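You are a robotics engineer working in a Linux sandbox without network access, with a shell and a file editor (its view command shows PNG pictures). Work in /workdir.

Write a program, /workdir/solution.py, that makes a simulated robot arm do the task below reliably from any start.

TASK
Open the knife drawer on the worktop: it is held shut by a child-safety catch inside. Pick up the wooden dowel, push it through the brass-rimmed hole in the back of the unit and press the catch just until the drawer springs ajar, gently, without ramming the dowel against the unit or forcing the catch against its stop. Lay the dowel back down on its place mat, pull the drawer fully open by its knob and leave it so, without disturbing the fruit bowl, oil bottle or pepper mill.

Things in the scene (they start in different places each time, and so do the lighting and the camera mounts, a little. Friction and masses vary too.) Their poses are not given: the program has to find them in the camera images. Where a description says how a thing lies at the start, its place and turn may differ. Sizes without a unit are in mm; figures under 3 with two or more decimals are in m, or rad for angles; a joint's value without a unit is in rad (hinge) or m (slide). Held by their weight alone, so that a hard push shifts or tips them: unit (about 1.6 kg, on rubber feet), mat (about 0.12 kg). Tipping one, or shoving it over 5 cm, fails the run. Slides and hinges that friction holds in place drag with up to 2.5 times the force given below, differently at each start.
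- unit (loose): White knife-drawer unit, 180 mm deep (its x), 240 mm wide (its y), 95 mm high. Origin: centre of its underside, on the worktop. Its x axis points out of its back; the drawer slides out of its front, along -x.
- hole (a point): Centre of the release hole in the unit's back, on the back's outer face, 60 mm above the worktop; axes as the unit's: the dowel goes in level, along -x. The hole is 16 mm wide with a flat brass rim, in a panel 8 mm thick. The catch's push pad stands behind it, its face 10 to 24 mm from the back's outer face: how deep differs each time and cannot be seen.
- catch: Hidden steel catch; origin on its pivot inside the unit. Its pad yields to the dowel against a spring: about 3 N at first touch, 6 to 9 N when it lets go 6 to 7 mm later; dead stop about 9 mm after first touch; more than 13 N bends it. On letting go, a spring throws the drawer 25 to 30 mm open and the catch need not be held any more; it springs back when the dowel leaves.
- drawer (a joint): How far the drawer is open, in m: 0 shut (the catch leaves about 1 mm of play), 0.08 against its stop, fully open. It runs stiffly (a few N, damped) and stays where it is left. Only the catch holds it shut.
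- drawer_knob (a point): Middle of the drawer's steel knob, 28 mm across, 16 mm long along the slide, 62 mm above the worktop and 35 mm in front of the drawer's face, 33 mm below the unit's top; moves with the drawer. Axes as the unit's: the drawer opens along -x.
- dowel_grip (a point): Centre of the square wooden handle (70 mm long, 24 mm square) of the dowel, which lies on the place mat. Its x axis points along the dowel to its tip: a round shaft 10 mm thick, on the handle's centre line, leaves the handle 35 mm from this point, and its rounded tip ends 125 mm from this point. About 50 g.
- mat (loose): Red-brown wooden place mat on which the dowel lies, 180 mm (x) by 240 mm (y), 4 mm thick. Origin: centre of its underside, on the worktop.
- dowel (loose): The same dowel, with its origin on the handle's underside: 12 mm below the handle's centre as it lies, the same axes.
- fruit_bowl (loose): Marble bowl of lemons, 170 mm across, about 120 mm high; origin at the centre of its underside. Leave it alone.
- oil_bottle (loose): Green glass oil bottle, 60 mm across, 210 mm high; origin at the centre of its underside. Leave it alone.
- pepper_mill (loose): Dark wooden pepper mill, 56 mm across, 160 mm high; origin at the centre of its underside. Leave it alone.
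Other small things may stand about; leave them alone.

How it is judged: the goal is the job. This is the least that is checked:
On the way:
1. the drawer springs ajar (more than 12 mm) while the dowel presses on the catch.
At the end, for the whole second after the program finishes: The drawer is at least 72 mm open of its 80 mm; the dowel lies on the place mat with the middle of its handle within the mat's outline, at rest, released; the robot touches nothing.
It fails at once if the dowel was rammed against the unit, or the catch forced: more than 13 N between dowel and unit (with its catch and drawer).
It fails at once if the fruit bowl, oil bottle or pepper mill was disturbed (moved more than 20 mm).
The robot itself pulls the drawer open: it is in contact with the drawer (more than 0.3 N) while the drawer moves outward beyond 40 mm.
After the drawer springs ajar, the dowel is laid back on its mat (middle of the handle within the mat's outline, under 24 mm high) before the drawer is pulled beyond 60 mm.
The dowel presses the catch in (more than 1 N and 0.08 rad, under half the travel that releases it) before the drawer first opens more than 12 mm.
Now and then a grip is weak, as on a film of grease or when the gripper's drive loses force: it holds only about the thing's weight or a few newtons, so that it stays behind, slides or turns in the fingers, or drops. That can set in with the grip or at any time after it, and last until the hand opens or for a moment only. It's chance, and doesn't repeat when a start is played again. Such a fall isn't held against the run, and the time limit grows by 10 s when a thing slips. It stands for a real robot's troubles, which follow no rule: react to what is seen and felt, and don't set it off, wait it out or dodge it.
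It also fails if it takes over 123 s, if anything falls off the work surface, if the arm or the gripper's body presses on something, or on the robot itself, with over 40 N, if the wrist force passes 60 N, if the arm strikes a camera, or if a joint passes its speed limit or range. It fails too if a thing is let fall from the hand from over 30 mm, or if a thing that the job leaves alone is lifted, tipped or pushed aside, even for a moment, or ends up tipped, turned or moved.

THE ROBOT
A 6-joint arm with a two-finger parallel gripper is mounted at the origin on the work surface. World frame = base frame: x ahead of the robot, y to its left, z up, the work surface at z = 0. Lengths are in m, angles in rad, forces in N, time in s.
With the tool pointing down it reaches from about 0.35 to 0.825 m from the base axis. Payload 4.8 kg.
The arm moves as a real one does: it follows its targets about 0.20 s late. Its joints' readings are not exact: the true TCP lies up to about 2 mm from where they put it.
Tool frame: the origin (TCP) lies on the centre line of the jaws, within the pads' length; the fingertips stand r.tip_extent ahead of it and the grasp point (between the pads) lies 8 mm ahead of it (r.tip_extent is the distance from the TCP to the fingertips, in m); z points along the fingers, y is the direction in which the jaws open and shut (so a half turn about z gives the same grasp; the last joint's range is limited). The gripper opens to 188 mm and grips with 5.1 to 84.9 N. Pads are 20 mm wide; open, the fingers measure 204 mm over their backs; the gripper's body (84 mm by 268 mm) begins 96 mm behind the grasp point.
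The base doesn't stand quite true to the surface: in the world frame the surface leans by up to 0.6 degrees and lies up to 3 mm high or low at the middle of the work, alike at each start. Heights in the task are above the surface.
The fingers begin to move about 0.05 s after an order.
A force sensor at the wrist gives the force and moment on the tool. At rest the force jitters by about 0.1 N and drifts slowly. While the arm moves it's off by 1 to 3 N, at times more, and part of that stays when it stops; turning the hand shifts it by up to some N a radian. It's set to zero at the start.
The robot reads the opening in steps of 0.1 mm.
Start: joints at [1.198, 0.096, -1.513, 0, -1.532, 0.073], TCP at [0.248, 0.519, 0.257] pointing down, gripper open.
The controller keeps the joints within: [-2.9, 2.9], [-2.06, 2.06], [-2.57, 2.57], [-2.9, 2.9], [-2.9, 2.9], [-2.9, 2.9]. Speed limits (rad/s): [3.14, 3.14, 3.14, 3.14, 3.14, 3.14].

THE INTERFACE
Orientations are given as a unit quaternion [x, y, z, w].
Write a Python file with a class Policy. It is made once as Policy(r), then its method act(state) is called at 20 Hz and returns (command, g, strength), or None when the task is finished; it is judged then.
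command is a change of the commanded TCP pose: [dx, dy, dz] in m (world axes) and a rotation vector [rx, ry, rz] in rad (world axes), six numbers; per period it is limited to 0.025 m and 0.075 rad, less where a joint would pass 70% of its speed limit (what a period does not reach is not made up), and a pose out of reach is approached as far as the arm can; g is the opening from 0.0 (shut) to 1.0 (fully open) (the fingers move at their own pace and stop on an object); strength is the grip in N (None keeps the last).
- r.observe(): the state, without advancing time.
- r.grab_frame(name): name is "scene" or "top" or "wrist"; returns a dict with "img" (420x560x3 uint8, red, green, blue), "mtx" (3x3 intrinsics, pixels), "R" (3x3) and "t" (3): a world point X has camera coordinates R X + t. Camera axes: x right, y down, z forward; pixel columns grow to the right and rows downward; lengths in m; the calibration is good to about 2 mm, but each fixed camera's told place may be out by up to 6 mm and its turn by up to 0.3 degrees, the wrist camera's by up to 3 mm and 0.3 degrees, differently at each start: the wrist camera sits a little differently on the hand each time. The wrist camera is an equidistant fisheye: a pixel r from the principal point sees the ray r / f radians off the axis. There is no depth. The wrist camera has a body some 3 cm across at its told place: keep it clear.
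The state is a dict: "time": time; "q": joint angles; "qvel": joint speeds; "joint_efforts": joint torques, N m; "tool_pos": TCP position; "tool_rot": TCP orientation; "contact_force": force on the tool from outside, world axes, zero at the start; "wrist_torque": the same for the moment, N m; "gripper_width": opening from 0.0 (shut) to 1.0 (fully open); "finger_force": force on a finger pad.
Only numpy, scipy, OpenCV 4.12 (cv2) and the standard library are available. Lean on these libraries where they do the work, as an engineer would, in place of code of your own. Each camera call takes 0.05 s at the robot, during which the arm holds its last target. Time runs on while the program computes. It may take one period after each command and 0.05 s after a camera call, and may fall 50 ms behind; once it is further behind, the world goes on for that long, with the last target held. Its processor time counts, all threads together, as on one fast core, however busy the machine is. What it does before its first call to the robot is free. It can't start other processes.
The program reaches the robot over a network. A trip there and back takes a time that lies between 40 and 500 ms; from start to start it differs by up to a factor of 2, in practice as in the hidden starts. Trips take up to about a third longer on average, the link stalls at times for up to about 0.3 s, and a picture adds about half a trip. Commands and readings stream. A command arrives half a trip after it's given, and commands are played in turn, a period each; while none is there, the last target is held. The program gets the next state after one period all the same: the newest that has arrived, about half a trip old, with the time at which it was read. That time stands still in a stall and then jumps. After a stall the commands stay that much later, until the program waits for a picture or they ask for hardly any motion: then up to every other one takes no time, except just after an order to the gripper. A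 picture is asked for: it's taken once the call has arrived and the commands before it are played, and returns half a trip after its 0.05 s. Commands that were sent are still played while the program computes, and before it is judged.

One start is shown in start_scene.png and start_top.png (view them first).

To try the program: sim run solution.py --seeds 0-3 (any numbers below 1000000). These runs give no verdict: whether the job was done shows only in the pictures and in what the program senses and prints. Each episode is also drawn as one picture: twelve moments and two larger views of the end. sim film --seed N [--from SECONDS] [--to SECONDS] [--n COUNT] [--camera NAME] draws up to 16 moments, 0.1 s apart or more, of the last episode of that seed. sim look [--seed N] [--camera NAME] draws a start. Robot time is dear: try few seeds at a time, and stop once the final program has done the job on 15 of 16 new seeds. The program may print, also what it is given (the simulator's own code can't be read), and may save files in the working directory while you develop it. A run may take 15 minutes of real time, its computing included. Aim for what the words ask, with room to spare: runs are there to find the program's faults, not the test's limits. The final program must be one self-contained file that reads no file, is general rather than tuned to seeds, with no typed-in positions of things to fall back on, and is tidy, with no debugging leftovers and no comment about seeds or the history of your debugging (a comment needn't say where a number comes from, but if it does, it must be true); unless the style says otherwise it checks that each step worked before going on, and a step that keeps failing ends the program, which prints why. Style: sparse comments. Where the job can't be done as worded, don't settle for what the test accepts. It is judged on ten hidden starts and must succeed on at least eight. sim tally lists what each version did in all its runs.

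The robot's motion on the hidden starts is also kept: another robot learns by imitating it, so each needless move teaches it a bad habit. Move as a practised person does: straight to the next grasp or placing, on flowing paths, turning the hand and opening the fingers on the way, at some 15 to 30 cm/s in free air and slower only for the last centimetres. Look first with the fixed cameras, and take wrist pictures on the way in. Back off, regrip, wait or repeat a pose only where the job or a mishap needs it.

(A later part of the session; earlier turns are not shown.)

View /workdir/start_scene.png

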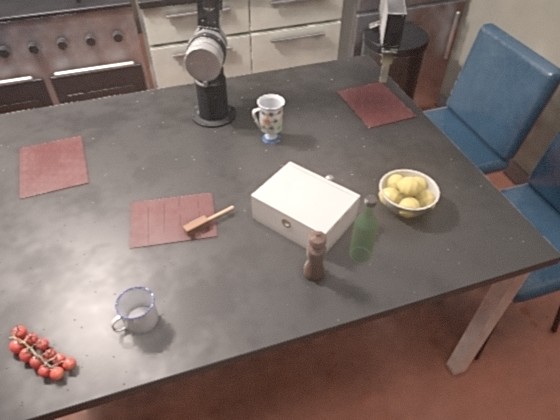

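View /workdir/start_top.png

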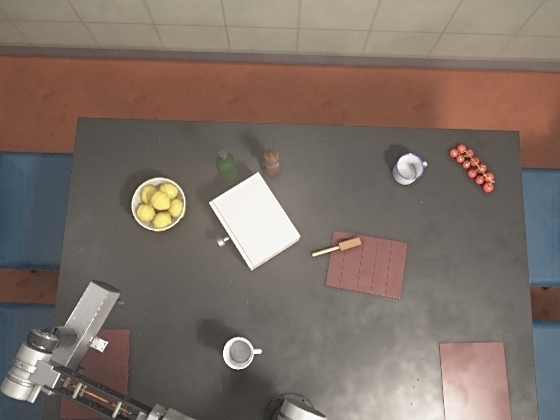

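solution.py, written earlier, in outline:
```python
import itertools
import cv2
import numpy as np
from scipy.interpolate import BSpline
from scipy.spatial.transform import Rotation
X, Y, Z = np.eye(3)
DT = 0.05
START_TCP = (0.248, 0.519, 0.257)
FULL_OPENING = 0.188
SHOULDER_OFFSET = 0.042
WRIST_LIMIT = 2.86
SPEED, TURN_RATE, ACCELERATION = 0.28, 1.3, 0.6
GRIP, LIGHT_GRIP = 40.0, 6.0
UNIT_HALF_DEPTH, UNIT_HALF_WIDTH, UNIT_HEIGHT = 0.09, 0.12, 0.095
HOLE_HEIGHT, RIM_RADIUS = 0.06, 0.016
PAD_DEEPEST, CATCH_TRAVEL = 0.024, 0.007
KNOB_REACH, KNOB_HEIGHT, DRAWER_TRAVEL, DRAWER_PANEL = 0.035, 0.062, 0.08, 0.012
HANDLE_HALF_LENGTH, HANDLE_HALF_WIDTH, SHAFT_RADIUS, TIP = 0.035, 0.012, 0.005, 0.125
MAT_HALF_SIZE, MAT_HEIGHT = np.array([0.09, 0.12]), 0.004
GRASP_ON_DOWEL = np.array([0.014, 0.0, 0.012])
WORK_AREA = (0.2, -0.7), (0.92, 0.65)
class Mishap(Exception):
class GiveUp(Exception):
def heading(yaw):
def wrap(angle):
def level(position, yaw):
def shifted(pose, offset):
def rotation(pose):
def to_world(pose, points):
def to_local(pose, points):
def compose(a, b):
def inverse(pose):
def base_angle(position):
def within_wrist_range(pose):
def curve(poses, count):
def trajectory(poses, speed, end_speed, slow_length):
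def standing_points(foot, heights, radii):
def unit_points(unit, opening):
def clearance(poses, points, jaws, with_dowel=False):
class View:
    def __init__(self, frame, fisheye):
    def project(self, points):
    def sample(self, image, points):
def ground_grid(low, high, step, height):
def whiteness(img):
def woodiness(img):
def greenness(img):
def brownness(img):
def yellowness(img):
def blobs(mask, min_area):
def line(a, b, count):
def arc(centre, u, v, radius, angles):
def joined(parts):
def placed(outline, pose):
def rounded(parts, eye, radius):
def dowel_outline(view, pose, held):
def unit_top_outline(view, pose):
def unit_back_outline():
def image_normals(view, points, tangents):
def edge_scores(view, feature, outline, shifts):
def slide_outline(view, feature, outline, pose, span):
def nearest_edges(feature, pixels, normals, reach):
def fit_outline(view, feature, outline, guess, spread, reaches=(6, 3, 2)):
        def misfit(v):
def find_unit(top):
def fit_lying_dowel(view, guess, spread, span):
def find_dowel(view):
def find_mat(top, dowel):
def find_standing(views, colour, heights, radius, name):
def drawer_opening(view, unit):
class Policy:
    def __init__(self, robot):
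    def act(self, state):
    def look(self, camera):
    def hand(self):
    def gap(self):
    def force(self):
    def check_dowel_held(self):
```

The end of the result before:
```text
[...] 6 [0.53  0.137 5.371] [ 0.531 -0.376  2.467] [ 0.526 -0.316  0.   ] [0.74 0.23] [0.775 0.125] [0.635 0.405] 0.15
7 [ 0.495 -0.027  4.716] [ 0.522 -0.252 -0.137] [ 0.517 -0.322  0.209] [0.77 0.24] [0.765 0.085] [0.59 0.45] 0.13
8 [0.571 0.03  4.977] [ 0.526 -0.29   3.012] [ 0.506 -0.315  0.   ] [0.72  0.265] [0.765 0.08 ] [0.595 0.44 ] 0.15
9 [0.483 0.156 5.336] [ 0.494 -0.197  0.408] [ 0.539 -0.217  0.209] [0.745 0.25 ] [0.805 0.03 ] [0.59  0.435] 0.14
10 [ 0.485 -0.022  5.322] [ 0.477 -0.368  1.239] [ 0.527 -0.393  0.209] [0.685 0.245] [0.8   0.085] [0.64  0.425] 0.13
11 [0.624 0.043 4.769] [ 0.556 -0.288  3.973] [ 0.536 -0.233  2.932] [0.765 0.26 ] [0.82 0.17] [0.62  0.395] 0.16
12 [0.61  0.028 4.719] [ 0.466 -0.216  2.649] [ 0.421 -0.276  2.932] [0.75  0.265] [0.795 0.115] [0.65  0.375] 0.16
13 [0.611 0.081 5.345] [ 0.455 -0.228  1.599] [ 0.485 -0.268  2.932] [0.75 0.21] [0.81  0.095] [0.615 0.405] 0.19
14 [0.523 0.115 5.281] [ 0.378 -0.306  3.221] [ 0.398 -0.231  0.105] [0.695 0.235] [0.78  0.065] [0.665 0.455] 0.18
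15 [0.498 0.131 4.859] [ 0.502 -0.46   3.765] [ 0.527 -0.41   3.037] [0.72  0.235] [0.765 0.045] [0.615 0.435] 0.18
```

```bash
cd /workdir; cat solution.py devtail.py > dev.py; sim run dev.py --seeds 2,5 | tee out.txt
cat > show.py <<'E'
import pickle,sys
from solution import *
np.set_printoptions(precision=2,suppress=True,linewidth=200)
log,fr,V=pickle.load(open(f'data/r_{sys.argv[1]}.pkl','rb'))
u=V['unit'];R=rotation(u).as_matrix()
last=None
for w,p,j,st in log:
    if w!=last: print(round(st['time'],2),w); last=w
print(V['in_hand']*1000,V['side_error'],u*1000)
for key,k in zip(sys.argv[2::2],sys.argv[3::2]):
  lt=None
  for w,p,j,st in [l for l in log if key in l[0]][::int(k)]:
    print(round(st['time'],2),w[-12:],to_local(u,p[:3])*1000,to_local(u,st['tool_pos'])*1000,st['contact_force']@R,round(st['gripper_width']*188,1),round(st['finger_force'],1))
E
```

```text
seed 2: ran (36.1 s, 0.12 s of it while the program computed)
  peaks (forces smoothed over 0.04 s; joint_speed as a share of its limit): {'wrist_N': 5.4, 'joint_speed': 0.42}
  printed:
    done
    LOG 886_6389
seed 5: ran (22.47 s, 0.13 s of it while the program computed)
  peaks (forces smoothed over 0.04 s; joint_speed as a share of its limit): {'wrist_N': 5.65, 'joint_speed': 0.31}
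  printed:
    stopping: there is no free path for the hand
    LOG 526_6287
seed 2 drawn, picture: /workdir/pics/film_20_2.png
seed 5 drawn, picture: /workdir/pics/film_20_5.png
2 run
```

```bash
cd /workdir; python3 show.py 886_6389 press 2 pull_drawer 4;  python3 show.py 526_6287 press 2
```

View /workdir/pics/film_20_2.png

```text
0.0 pick_dowel/travel/move
4.66 pick_dowel/move
5.89 pick_dowel/pause
6.39 release_catch/travel/move
10.31 release_catch/move
11.19 release_catch/press
15.68 release_catch/press/move
16.05 release_catch/press/pause
17.54 release_catch/press/move
19.23 lay_down/travel/move
21.78 lay_down/pause
22.21 pull_drawer/travel/move
25.32 pull_drawer/move
27.0 pull_drawer/pause
27.5 pull_drawer/move
31.71 pull_drawer/pause
32.75 pull_drawer/move
33.46 
0.0 pick_dowel/travel/move
4.92 pick_dowel/move
6.35 pick_dowel/pause
6.82 release_catch/travel/move
8.81 release_catch/move
9.91 release_catch/press
14.93 release_catch/press/move
15.26 release_catch/press/pause
16.8 release_catch/press/move
19.01 lay_down/travel/move
20.31 lay_down/pause
20.76 
Traceback (most recent call last):
  File "/workdir/show.py", line 9, in <module>
    print(V['in_hand']*1000,V['side_error'],u*1000)
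          ~~~~~~~~~~~~^~~~~
TypeError: unsupported operand type(s) for *: 'NoneType' and 'int'
Traceback (most recent call last):
  File "/workdir/show.py", line 9, in <module>
    print(V['in_hand']*1000,V['side_error'],u*1000)
          ~~~~~~~~~~~~^~~~~
TypeError: unsupported operand type(s) for *: 'NoneType' and 'int'
```

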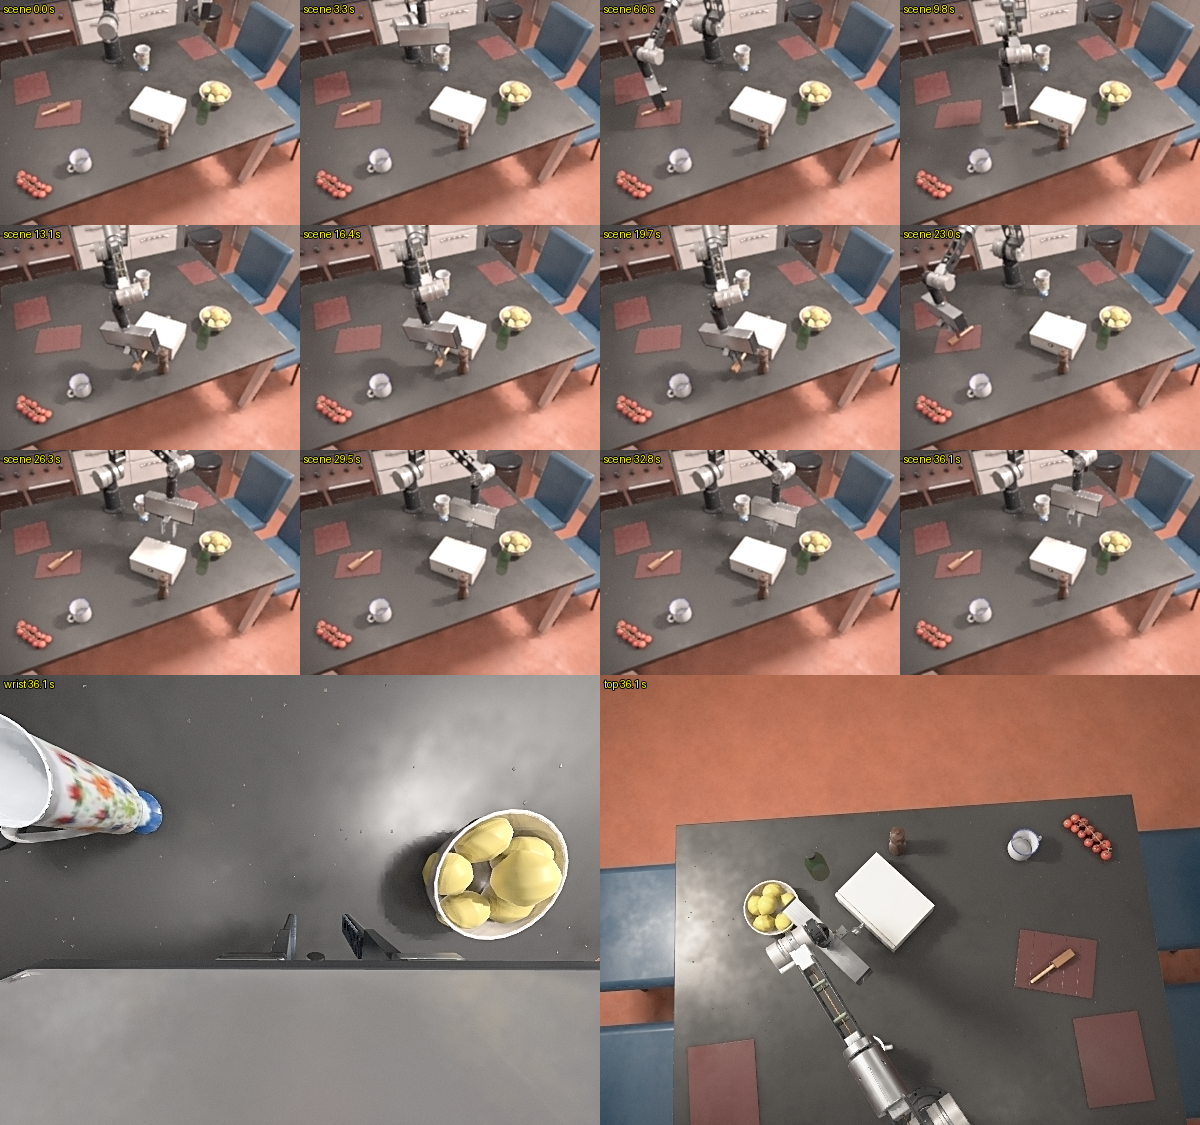

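```bash
cd /workdir; sed -i "s/^print(V\['in_hand'\]\*1000,/print([f[4]['in_hand'] for f in fr if f[4]['in_hand'] is not None][-1]*1000,/" show.py; python3 show.py 886_6389 press 2 | tail -n +16;  python3 show.py 526_6287 press 2 | tail -n +12
```

```text
31.71 pull_drawer/pause
32.75 pull_drawer/move
33.46 
[-14.52  -1.46 -12.44  -2.9    0.03  -0.23] -0.0014948791833104427 [ 636.34   84.57    2.74 5460.24   -6.77    4.15]
11.19 _catch/press [214.48  -4.67  71.63] [221.34  -4.68  86.98] [ 0.23 -0.17 -0.3 ] 23.7 40.0
11.29 _catch/press [214.48  -4.67  71.63] [222.44  -3.6   86.33] [-0.24  0.16  0.2 ] 23.7 40.0
11.39 _catch/press [214.48  -4.67  71.63] [222.71  -3.35  82.24] [ 0.89 -0.51  0.3 ] 23.7 40.0
11.5 _catch/press [214.03  -4.67  71.63] [218.33  -5.18  72.62] [-0.1  -0.46 -1.43] 23.7 40.0
11.6 _catch/press [213.23  -4.67  71.63] [214.96  -5.46  68.67] [-0.56 -0.23 -1.6 ] 23.7 40.0
11.7 _catch/press [212.43  -4.67  71.63] [214.51  -4.72  69.89] [ 0.    0.11 -0.56] 23.7 40.0
11.8 _catch/press [211.63  -4.67  71.63] [214.49  -4.69  70.85] [-0.12  0.12 -0.27] 23.7 40.0
11.89 _catch/press [210.83  -4.67  71.63] [214.39  -4.78  71.4 ] [ 0.36  0.02 -0.51] 23.7 40.0
12.0 _catch/press [210.03  -4.67  71.63] [213.83  -4.82  71.79] [ 0.35  0.19 -0.25] 23.7 40.0
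12.09 _catch/press [209.23  -4.67  71.63] [213.22  -4.83  71.96] [ 0.25  0.14 -0.51] 23.7 40.0
12.2 _catch/press [208.43  -4.67  71.63] [212.39  -4.82  72.05] [ 0.29  0.11 -0.54] 23.7 40.0
12.3 _catch/press [207.63  -4.67  71.63] [211.6   -4.81  72.1 ] [ 0.24  0.21 -0.5 ] 23.7 40.0
12.39 _catch/press [206.83  -4.67  71.63] [210.85  -4.8   72.1 ] [ 0.24  0.13 -0.45] 23.7 40.0
12.5 _catch/press [206.03  -4.67  71.63] [209.99  -4.79  72.1 ] [ 0.58 -0.11 -0.77] 23.7 40.0
12.6 _catch/press [205.23  -4.67  71.63] [209.18  -4.76  72.11] [ 0.28 -0.25 -0.84] 23.7 40.0
12.69 _catch/press [204.43  -4.67  71.63] [208.43  -4.74  72.12] [ 0.36 -0.21 -0.35] 23.7 40.0
12.8 _catch/press [203.63  -4.67  71.63] [207.55  -4.73  72.13] [ 0.07  0.2  -0.54] 23.7 40.0
12.9 _catch/press [202.83  -4.67  71.63] [206.75  -4.72  72.12] [-0.05 -0.11 -0.55] 23.7 40.0
13.0 _catch/press [202.03  -4.67  71.63] [205.92  -4.72  72.11] [ 0.3  -0.11 -0.59] 23.7 40.0
13.1 _catch/press [201.23  -4.67  71.63] [205.12  -4.7   72.11] [ 0.17  0.14 -0.46] 23.7 40.0
13.2 _catch/press [200.43  -4.67  71.63] [204.32  -4.68  72.13] [ 0.15 -0.11 -0.64] 23.7 40.0
13.29 _catch/press [199.63  -4.67  71.63] [203.56  -4.66  72.12] [-0.06  0.15 -0.37] 23.7 40.0
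13.39 _catch/press [198.83  -4.67  71.63] [202.75  -4.66  72.12] [ 0.19  0.03 -0.55] 23.7 40.0
13.5 _catch/press [198.03  -4.67  71.63] [201.86  -4.64  72.13] [ 0.15 -0.16 -0.45] 23.7 40.0
13.61 _catch/press [197.23  -4.67  71.63] [201.    -4.62  72.13] [ 0.13 -0.33 -0.64] 23.7 40.0
13.69 _catch/press [196.43  -4.67  71.63] [200.31  -4.61  72.12] [ 0.16  0.19 -0.61] 23.7 40.0
13.8 _catch/press [195.63  -4.67  71.63] [199.64  -4.84  72.11] [ 0.28 -0.02 -0.73] 23.7 40.0
13.9 _catch/press [194.83  -4.67  71.63] [198.82  -4.82  72.11] [ 0.3   0.34 -0.61] 23.7 40.0
14.0 _catch/press [194.03  -4.67  71.63] [198.04  -4.84  72.11] [ 0.25 -0.08 -0.85] 23.7 40.0
14.11 _catch/press [193.23  -4.67  71.63] [197.17  -4.84  72.11] [ 0.38  0.42 -0.69] 23.7 40.0
14.2 _catch/press [192.43  -4.67  71.63] [196.45  -4.86  72.11] [ 0.27  0.08 -0.68] 23.7 40.0
14.3 _catch/press [191.63  -4.67  71.63] [195.65  -4.86  72.1 ] [ 0.11  0.5  -0.68] 23.7 40.0
14.4 _catch/press [190.83  -4.67  71.63] [194.85  -4.85  72.1 ] [ 0.29  0.16 -0.78] 23.7 40.0
14.51 _catch/press [190.03  -4.67  71.63] [193.98  -4.86  72.11] [ 0.14  0.12 -0.79] 23.7 40.0
14.6 _catch/press [189.23  -4.67  71.63] [193.25  -4.87  72.1 ] [-0.07  0.32 -0.48] 23.7 40.0
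14.7 _catch/press [188.43  -4.67  71.63] [192.45  -4.85  72.12] [ 0.16  0.31 -0.49] 23.7 40.0
14.79 _catch/press [187.63  -4.67  71.63] [191.71  -4.86  72.1 ] [-0.   -0.09 -0.65] 23.7 40.0
14.9 _catch/press [186.83  -4.67  71.63] [190.85  -4.87  72.1 ] [ 0.04  0.16 -0.58] 23.7 40.0
14.97 _catch/press [186.03  -4.67  71.63] [190.25  -4.85  72.11] [ 0.05 -0.14 -0.61] 23.7 40.0
15.1 _catch/press [185.23  -4.67  71.63] [189.25  -4.86  72.11] [-0.71  0.04 -0.48] 23.7 40.0
15.21 _catch/press [184.43  -4.67  71.63] [188.44  -4.85  72.12] [-0.04  0.21 -0.7 ] 23.7 40.0
15.29 _catch/press [183.63  -4.67  71.63] [188.33  -4.92  72.29] [ 0.9  -0.02 -0.45] 23.7 40.0
15.39 _catch/press [182.83  -4.67  71.63] [188.26  -5.52  72.34] [ 1.29  0.26 -0.54] 23.7 40.0
15.5 _catch/press [182.03  -4.67  71.63] [188.37  -7.15  72.2 ] [ 0.19  0.26 -0.07] 23.7 40.0
15.6 _catch/press [181.88  -4.67  71.63] [188.38  -8.39  72.03] [ 0.52 -0.24 -0.39] 23.7 40.0
15.68 h/press/move [181.69  -4.67  71.63] [188.15  -7.84  72.36] [1.94 0.45 0.13] 23.7 40.0
15.78 h/press/move [181.32  -4.67  71.63] [188.03  -7.28  72.61] [ 2.1  -0.4   0.35] 23.7 40.0
15.89 h/press/move [180.95  -4.67  71.63] [187.77  -5.77  72.73] [ 3.56 -0.32 -0.19] 23.7 40.0
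15.98 h/press/move [180.58  -4.67  71.63] [186.84  -5.58  72.71] [ 4.4  -1.1  -0.19] 23.7 40.0
16.09 /press/pause [180.58  -4.67  71.63] [185.48  -5.22  72.68] [ 4.38 -0.91  0.16] 23.7 40.0
16.2 /press/pause [180.58  -4.67  71.63] [184.65  -5.12  72.66] [ 4.81 -1.12  0.24] 23.7 40.0
16.3 /press/pause [180.58  -4.67  71.63] [184.22  -5.1   72.72] [ 5.17 -0.94  0.37] 23.7 40.0
16.4 /press/pause [180.58  -4.67  71.63] [183.79  -5.13  72.76] [ 5.31 -0.85  0.07] 23.7 40.0
16.5 /press/pause [180.58  -4.67  71.63] [183.53  -5.14  72.78] [ 5.44 -0.8   0.12] 23.7 40.0
16.59 /press/pause [180.58  -4.67  71.63] [183.43  -5.14  72.79] [ 5.35 -0.77  0.25] 23.7 40.0
16.69 /press/pause [180.58  -4.67  71.63] [183.42  -5.16  72.8 ] [ 5.43 -0.92  0.2 ] 23.7 40.0
16.79 /press/pause [180.58  -4.67  71.63] [183.39  -5.15  72.81] [ 5.4  -0.77  0.13] 23.7 40.0
16.79 /press/pause [180.58  -4.67  71.63] [183.39  -5.15  72.81] [ 5.4  -0.77  0.13] 23.7 40.0
16.99 /press/pause [180.58  -4.67  71.63] [183.39  -5.16  72.79] [ 5.33 -0.87  0.32] 23.7 40.0
17.09 /press/pause [180.58  -4.67  71.63] [183.4   -5.15  72.82] [ 5.35 -0.91  0.19] 23.7 40.0
17.2 /press/pause [180.58  -4.67  71.63] [183.4   -5.14  72.82] [ 5.37 -0.77  0.14] 23.7 40.0
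17.29 /press/pause [180.58  -4.67  71.63] [183.4   -5.16  72.8 ] [ 5.24 -0.81  0.09] 23.7 40.0
17.39 /press/pause [180.58  -4.67  71.63] [183.4   -5.15  72.8 ] [ 5.3  -0.87  0.16] 23.7 40.0
17.5 /press/pause [180.58  -4.67  71.63] [183.4   -5.15  72.82] [ 5.4  -0.76  0.1 ] 23.7 40.0
18.38 h/press/move [183.6   -4.67  71.63] [183.39  -5.16  72.8 ] [ 5.51 -0.83  0.24] 23.7 40.0
18.47 h/press/move [188.44  -4.67  71.63] [183.39  -5.14  72.82] [ 5.24 -0.84  0.46] 23.7 40.0
18.58 h/press/move [193.27  -4.67  71.63] [183.41  -5.16  72.81] [ 5.26 -0.87  0.27] 23.7 40.0
18.68 h/press/move [198.11  -4.67  71.63] [183.4   -5.16  72.8 ] [ 5.38 -0.8   0.02] 23.7 40.0
18.78 h/press/move [202.95  -4.67  71.63] [183.33  -5.19  72.81] [ 5.36 -0.61 -0.19] 23.7 40.0
18.88 h/press/move [207.79  -4.67  71.63] [183.49  -3.7   74.01] [ 2.47 -0.02 -0.42] 23.7 40.0
18.97 h/press/move [212.63  -4.67  71.63] [185.15  -3.21  73.69] [ 1.11  0.84 -0.89] 23.7 40.0
18.97 h/press/move [217.47  -4.67  71.63] [185.15  -3.21  73.69] [ 1.11  0.84 -0.89] 23.7 40.0
19.18 h/press/move [220.48  -4.67  71.63] [193.75  -2.15  72.07] [-0.23  0.25 -0.8 ] 23.7 40.0
20.76 
[-13.76  -1.17 -12.82  -7.79  -0.3    0.75] -0.0012913806822010337 [ 637.52   41.37    1.29 4834.36   -3.9     2.69]
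9.91 _catch/press [215.25  -1.29  72.81] [228.08  -0.31  91.45] [ 0.05  0.18 -0.35] 23.7 40.0
9.98 _catch/press [215.25  -1.29  72.81] [228.49  -0.48  91.39] [ 0.31 -0.07 -0.32] 23.7 40.0
10.09 _catch/press [215.25  -1.29  72.81] [229.3    0.87  91.22] [-0.04  0.11  0.17] 23.7 40.0
10.2 _catch/press [215.25  -1.29  72.81] [229.55   0.64  86.99] [ 0.31  0.36 -0.19] 23.7 40.0
10.28 _catch/press [215.25  -1.29  72.81] [228.2   -1.07  81.83] [ 0.94 -0.12 -1.14] 23.7 40.0
10.38 _catch/press [215.25  -1.29  72.81] [224.83  -3.09  75.29] [ 0.5  -0.37 -1.09] 23.7 40.0
10.51 _catch/press [214.85  -1.29  72.81] [219.76  -3.11  71.94] [-0.11 -0.22 -0.67] 23.7 40.0
10.61 _catch/press [214.05  -1.29  72.81] [216.09  -2.    71.1 ] [ 0.06 -0.02 -0.78] 23.7 40.0
10.68 _catch/press [213.25  -1.29  72.81] [213.61  -1.17  70.82] [-0.05 -0.25 -0.66] 23.7 40.0
10.8 _catch/press [212.45  -1.29  72.81] [212.24  -0.54  71.59] [ 0.04  0.33 -0.17] 23.7 40.0
10.9 _catch/press [211.65  -1.29  72.81] [213.76  -0.89  72.43] [ 0.46 -0.39 -0.18] 23.7 40.0
11.01 _catch/press [210.85  -1.29  72.81] [213.81  -0.76  72.97] [ 0.33  0.05 -0.34] 23.7 40.0
11.11 _catch/press [210.05  -1.29  72.81] [213.78  -0.82  73.08] [ 0.19  0.15 -0.31] 23.7 40.0
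11.2 _catch/press [209.25  -1.29  72.81] [213.68  -1.08  73.11] [ 0.25  0.21 -0.43] 23.7 40.0
11.28 _catch/press [208.45  -1.29  72.81] [213.62  -1.28  73.2 ] [ 0.2  -0.01 -0.53] 23.7 40.0
11.4 _catch/press [207.65  -1.29  72.81] [213.54  -1.58  73.26] [ 0.1   0.3  -0.68] 23.7 40.0
11.51 _catch/press [206.95  -1.29  72.81] [213.45  -1.87  73.28] [ 0.19  0.13 -0.56] 23.7 40.0
11.6 _catch/press [206.81  -1.29  72.81] [213.31  -2.1   73.3 ] [ 0.18 -0.03 -0.4 ] 23.7 40.0
11.71 _catch/press [206.08  -1.29  72.81] [212.17  -1.97  73.29] [ 0.33  0.07 -0.26] 23.7 40.0
11.79 _catch/press [205.28  -1.29  72.81] [211.11  -1.81  73.28] [ 0.4  -0.55 -0.36] 23.7 40.0
11.91 _catch/press [204.48  -1.29  72.81] [209.68  -1.63  73.29] [ 0.64 -0.16 -0.52] 23.7 40.0
11.99 _catch/press [203.68  -1.29  72.81] [208.76  -1.52  73.29] [ 0.2   0.1  -0.37] 23.7 40.0
12.09 _catch/press [202.88  -1.29  72.81] [207.88  -1.44  73.31] [ 0.16  0.24 -0.49] 23.7 40.0
12.2 _catch/press [202.08  -1.29  72.81] [207.31  -1.41  73.3 ] [ 0.44  0.23 -0.4 ] 23.7 40.0
12.3 _catch/press [201.28  -1.29  72.81] [206.76  -1.39  73.29] [ 0.16 -0.18 -0.55] 23.7 40.0
12.35 _catch/press [200.48  -1.29  72.81] [206.41  -1.41  73.3 ] [ 0.25 -0.11 -0.59] 23.7 40.0
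12.51 _catch/press [199.68  -1.29  72.81] [205.22  -1.41  73.3 ] [ 0.36 -0.14 -0.58] 23.7 40.0
12.6 _catch/press [198.88  -1.29  72.81] [204.49  -1.41  73.28] [ 0.35 -0.03 -0.42] 23.7 40.0
12.7 _catch/press [198.08  -1.29  72.81] [203.69  -1.41  73.3 ] [ 0.43 -0.04 -0.44] 23.7 40.0
12.78 _catch/press [197.28  -1.29  72.81] [203.05  -1.4   73.31] [ 0.54 -0.13 -0.16] 23.7 40.0
12.91 _catch/press [196.48  -1.29  72.81] [202.03  -1.42  73.29] [ 0.33  0.03 -0.65] 23.7 40.0
13.01 _catch/press [195.68  -1.29  72.81] [201.25  -1.42  73.3 ] [ 0.5  -0.22 -0.37] 23.7 40.0
13.11 _catch/press [194.88  -1.29  72.81] [200.45  -1.41  73.3 ] [ 0.33 -0.14 -0.7 ] 23.7 40.0
13.2 _catch/press [194.08  -1.29  72.81] [199.7   -1.42  73.29] [ 0.26  0.06 -0.93] 23.7 40.0
13.28 _catch/press [193.28  -1.29  72.81] [199.1   -1.42  73.29] [ 0.63  0.03 -0.66] 23.7 40.0
13.4 _catch/press [192.48  -1.29  72.81] [198.1   -1.42  73.29] [ 0.4   0.01 -0.58] 23.7 40.0
13.49 _catch/press [191.68  -1.29  72.81] [197.38  -1.4   73.3 ] [ 0.71  0.01 -0.61] 23.7 40.0
13.59 _catch/press [190.88  -1.29  72.81] [196.58  -1.41  73.29] [ 0.27 -0.09 -0.46] 23.7 40.0
13.7 _catch/press [190.08  -1.29  72.81] [195.71  -1.4   73.3 ] [ 0.44  0.06 -0.87] 23.7 40.0
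13.8 _catch/press [189.28  -1.29  72.81] [194.89  -1.41  73.29] [ 0.42  0.11 -0.66] 23.7 40.0
13.91 _catch/press [188.48  -1.29  72.81] [194.03  -1.41  73.28] [ 0.55  0.23 -0.45] 23.7 40.0
14.0 _catch/press [187.68  -1.29  72.81] [193.29  -1.41  73.28] [ 0.51  0.18 -0.07] 23.7 40.0
14.11 _catch/press [186.88  -1.29  72.81] [192.42  -1.4   73.29] [ 0.33 -0.15 -0.35] 23.7 40.0
14.2 _catch/press [186.08  -1.29  72.81] [191.69  -1.4   73.29] [ 0.37  0.12 -0.47] 23.7 40.0
14.31 _catch/press [185.28  -1.29  72.81] [190.81  -1.4   73.29] [ 0.43  0.31 -0.53] 23.7 40.0
14.39 _catch/press [184.48  -1.29  72.81] [190.15  -1.4   73.29] [ 0.56  0.15 -0.72] 23.7 40.0
14.51 _catch/press [183.68  -1.29  72.81] [189.21  -1.4   73.29] [ 0.36  0.02 -0.65] 23.7 40.0
14.57 _catch/press [182.88  -1.29  72.81] [188.99  -1.35  73.33] [ 1.21 -0.13 -0.54] 23.7 40.0
14.71 _catch/press [182.55  -1.29  72.81] [189.05  -1.69  73.3 ] [ 0.71 -0.01 -0.38] 23.7 40.0
14.8 _catch/press [182.53  -1.29  72.81] [189.03  -1.93  73.32] [ 1.26 -0.1  -0.45] 23.7 40.0
14.88 _catch/press [182.53  -1.29  72.81] [188.92  -2.21  73.29] [ 2.26 -0.51 -0.18] 23.7 40.0
14.99 h/press/move [182.16  -1.29  72.81] [188.65  -1.95  73.64] [3.55 0.02 0.05] 23.7 40.0
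15.09 h/press/move [181.79  -1.29  72.81] [188.48  -2.    73.95] [ 4.34 -0.25  0.32] 23.7 40.0
15.2 h/press/move [181.42  -1.29  72.81] [186.83  -1.77  74.  ] [ 5.39 -0.86  0.89] 23.7 40.0
15.26 /press/pause [181.24  -1.29  72.81] [185.97  -1.63  74.02] [ 5.25 -0.69  1.16] 23.7 40.0
15.41 /press/pause [181.24  -1.29  72.81] [185.16  -1.5   74.09] [ 5.44 -0.27  1.18] 23.7 40.0
15.51 /press/pause [181.24  -1.29  72.81] [184.99  -1.48  74.1 ] [ 5.43 -0.13  1.04] 23.7 40.0
15.6 /press/pause [181.24  -1.29  72.81] [184.8   -1.47  74.14] [5.2  0.03 0.99] 23.7 40.0
15.69 /press/pause [181.24  -1.29  72.81] [184.57  -1.48  74.17] [5.55 0.11 1.4 ] 23.7 40.0
15.78 /press/pause [181.24  -1.29  72.81] [184.21  -1.48  74.2 ] [ 5.6  -0.28  1.48] 23.7 40.0
15.91 /press/pause [181.24  -1.29  72.81] [183.94  -1.36  74.23] [ 5.5  -0.27  1.5 ] 23.7 40.0
16.01 /press/pause [181.24  -1.29  72.81] [183.88  -1.35  74.24] [ 5.58 -0.13  1.47] 23.7 40.0
16.11 /press/pause [181.24  -1.29  72.81] [183.86  -1.37  74.23] [ 5.49 -0.24  1.49] 23.7 40.0
16.2 /press/pause [181.24  -1.29  72.81] [183.86  -1.36  74.24] [ 5.54 -0.28  1.49] 23.7 40.0
16.29 /press/pause [181.24  -1.29  72.81] [183.87  -1.36  74.25] [ 5.59 -0.15  1.58] 23.7 40.0
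16.36 /press/pause [181.24  -1.29  72.81] [183.86  -1.37  74.24] [ 5.6  -0.25  1.57] 23.7 40.0
16.49 /press/pause [181.24  -1.29  72.81] [183.88  -1.36  74.25] [ 5.51 -0.21  1.51] 23.7 40.0
16.61 /press/pause [181.24  -1.29  72.81] [183.87  -1.36  74.25] [ 5.8  -0.36  1.61] 23.7 40.0
16.7 /press/pause [181.24  -1.29  72.81] [183.87  -1.37  74.23] [ 5.65 -0.29  1.53] 23.7 40.0
16.8 h/press/move [182.08  -1.29  72.81] [183.86  -1.36  74.23] [ 5.64 -0.2   1.59] 23.7 40.0
18.21 h/press/move [186.69  -1.29  72.81] [183.87  -1.36  74.25] [ 5.67 -0.17  1.38] 23.7 40.0
18.31 h/press/move [191.54  -1.29  72.81] [183.87  -1.36  74.25] [ 5.5  -0.21  1.64] 23.7 40.0
18.41 h/press/move [196.39  -1.29  72.81] [183.87  -1.35  74.26] [ 5.69 -0.26  1.53] 23.7 40.0
18.52 h/press/move [201.24  -1.29  72.81] [183.87  -1.36  74.24] [ 5.61 -0.22  1.55] 23.7 40.0
18.62 h/press/move [206.09  -1.29  72.81] [183.86  -1.37  74.24] [ 5.6  -0.19  1.57] 23.7 40.0
18.72 h/press/move [210.94  -1.29  72.81] [183.88  -1.34  74.25] [ 5.52 -0.11  1.53] 23.7 40.0
18.8 h/press/move [215.8   -1.29  72.81] [184.15  -1.56  74.08] [3.51 0.39 0.53] 23.7 40.0
18.87 h/press/move [220.41  -1.29  72.81] [184.49  -1.24  74.07] [ 2.78 -0.87 -0.55] 23.7 40.0
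```

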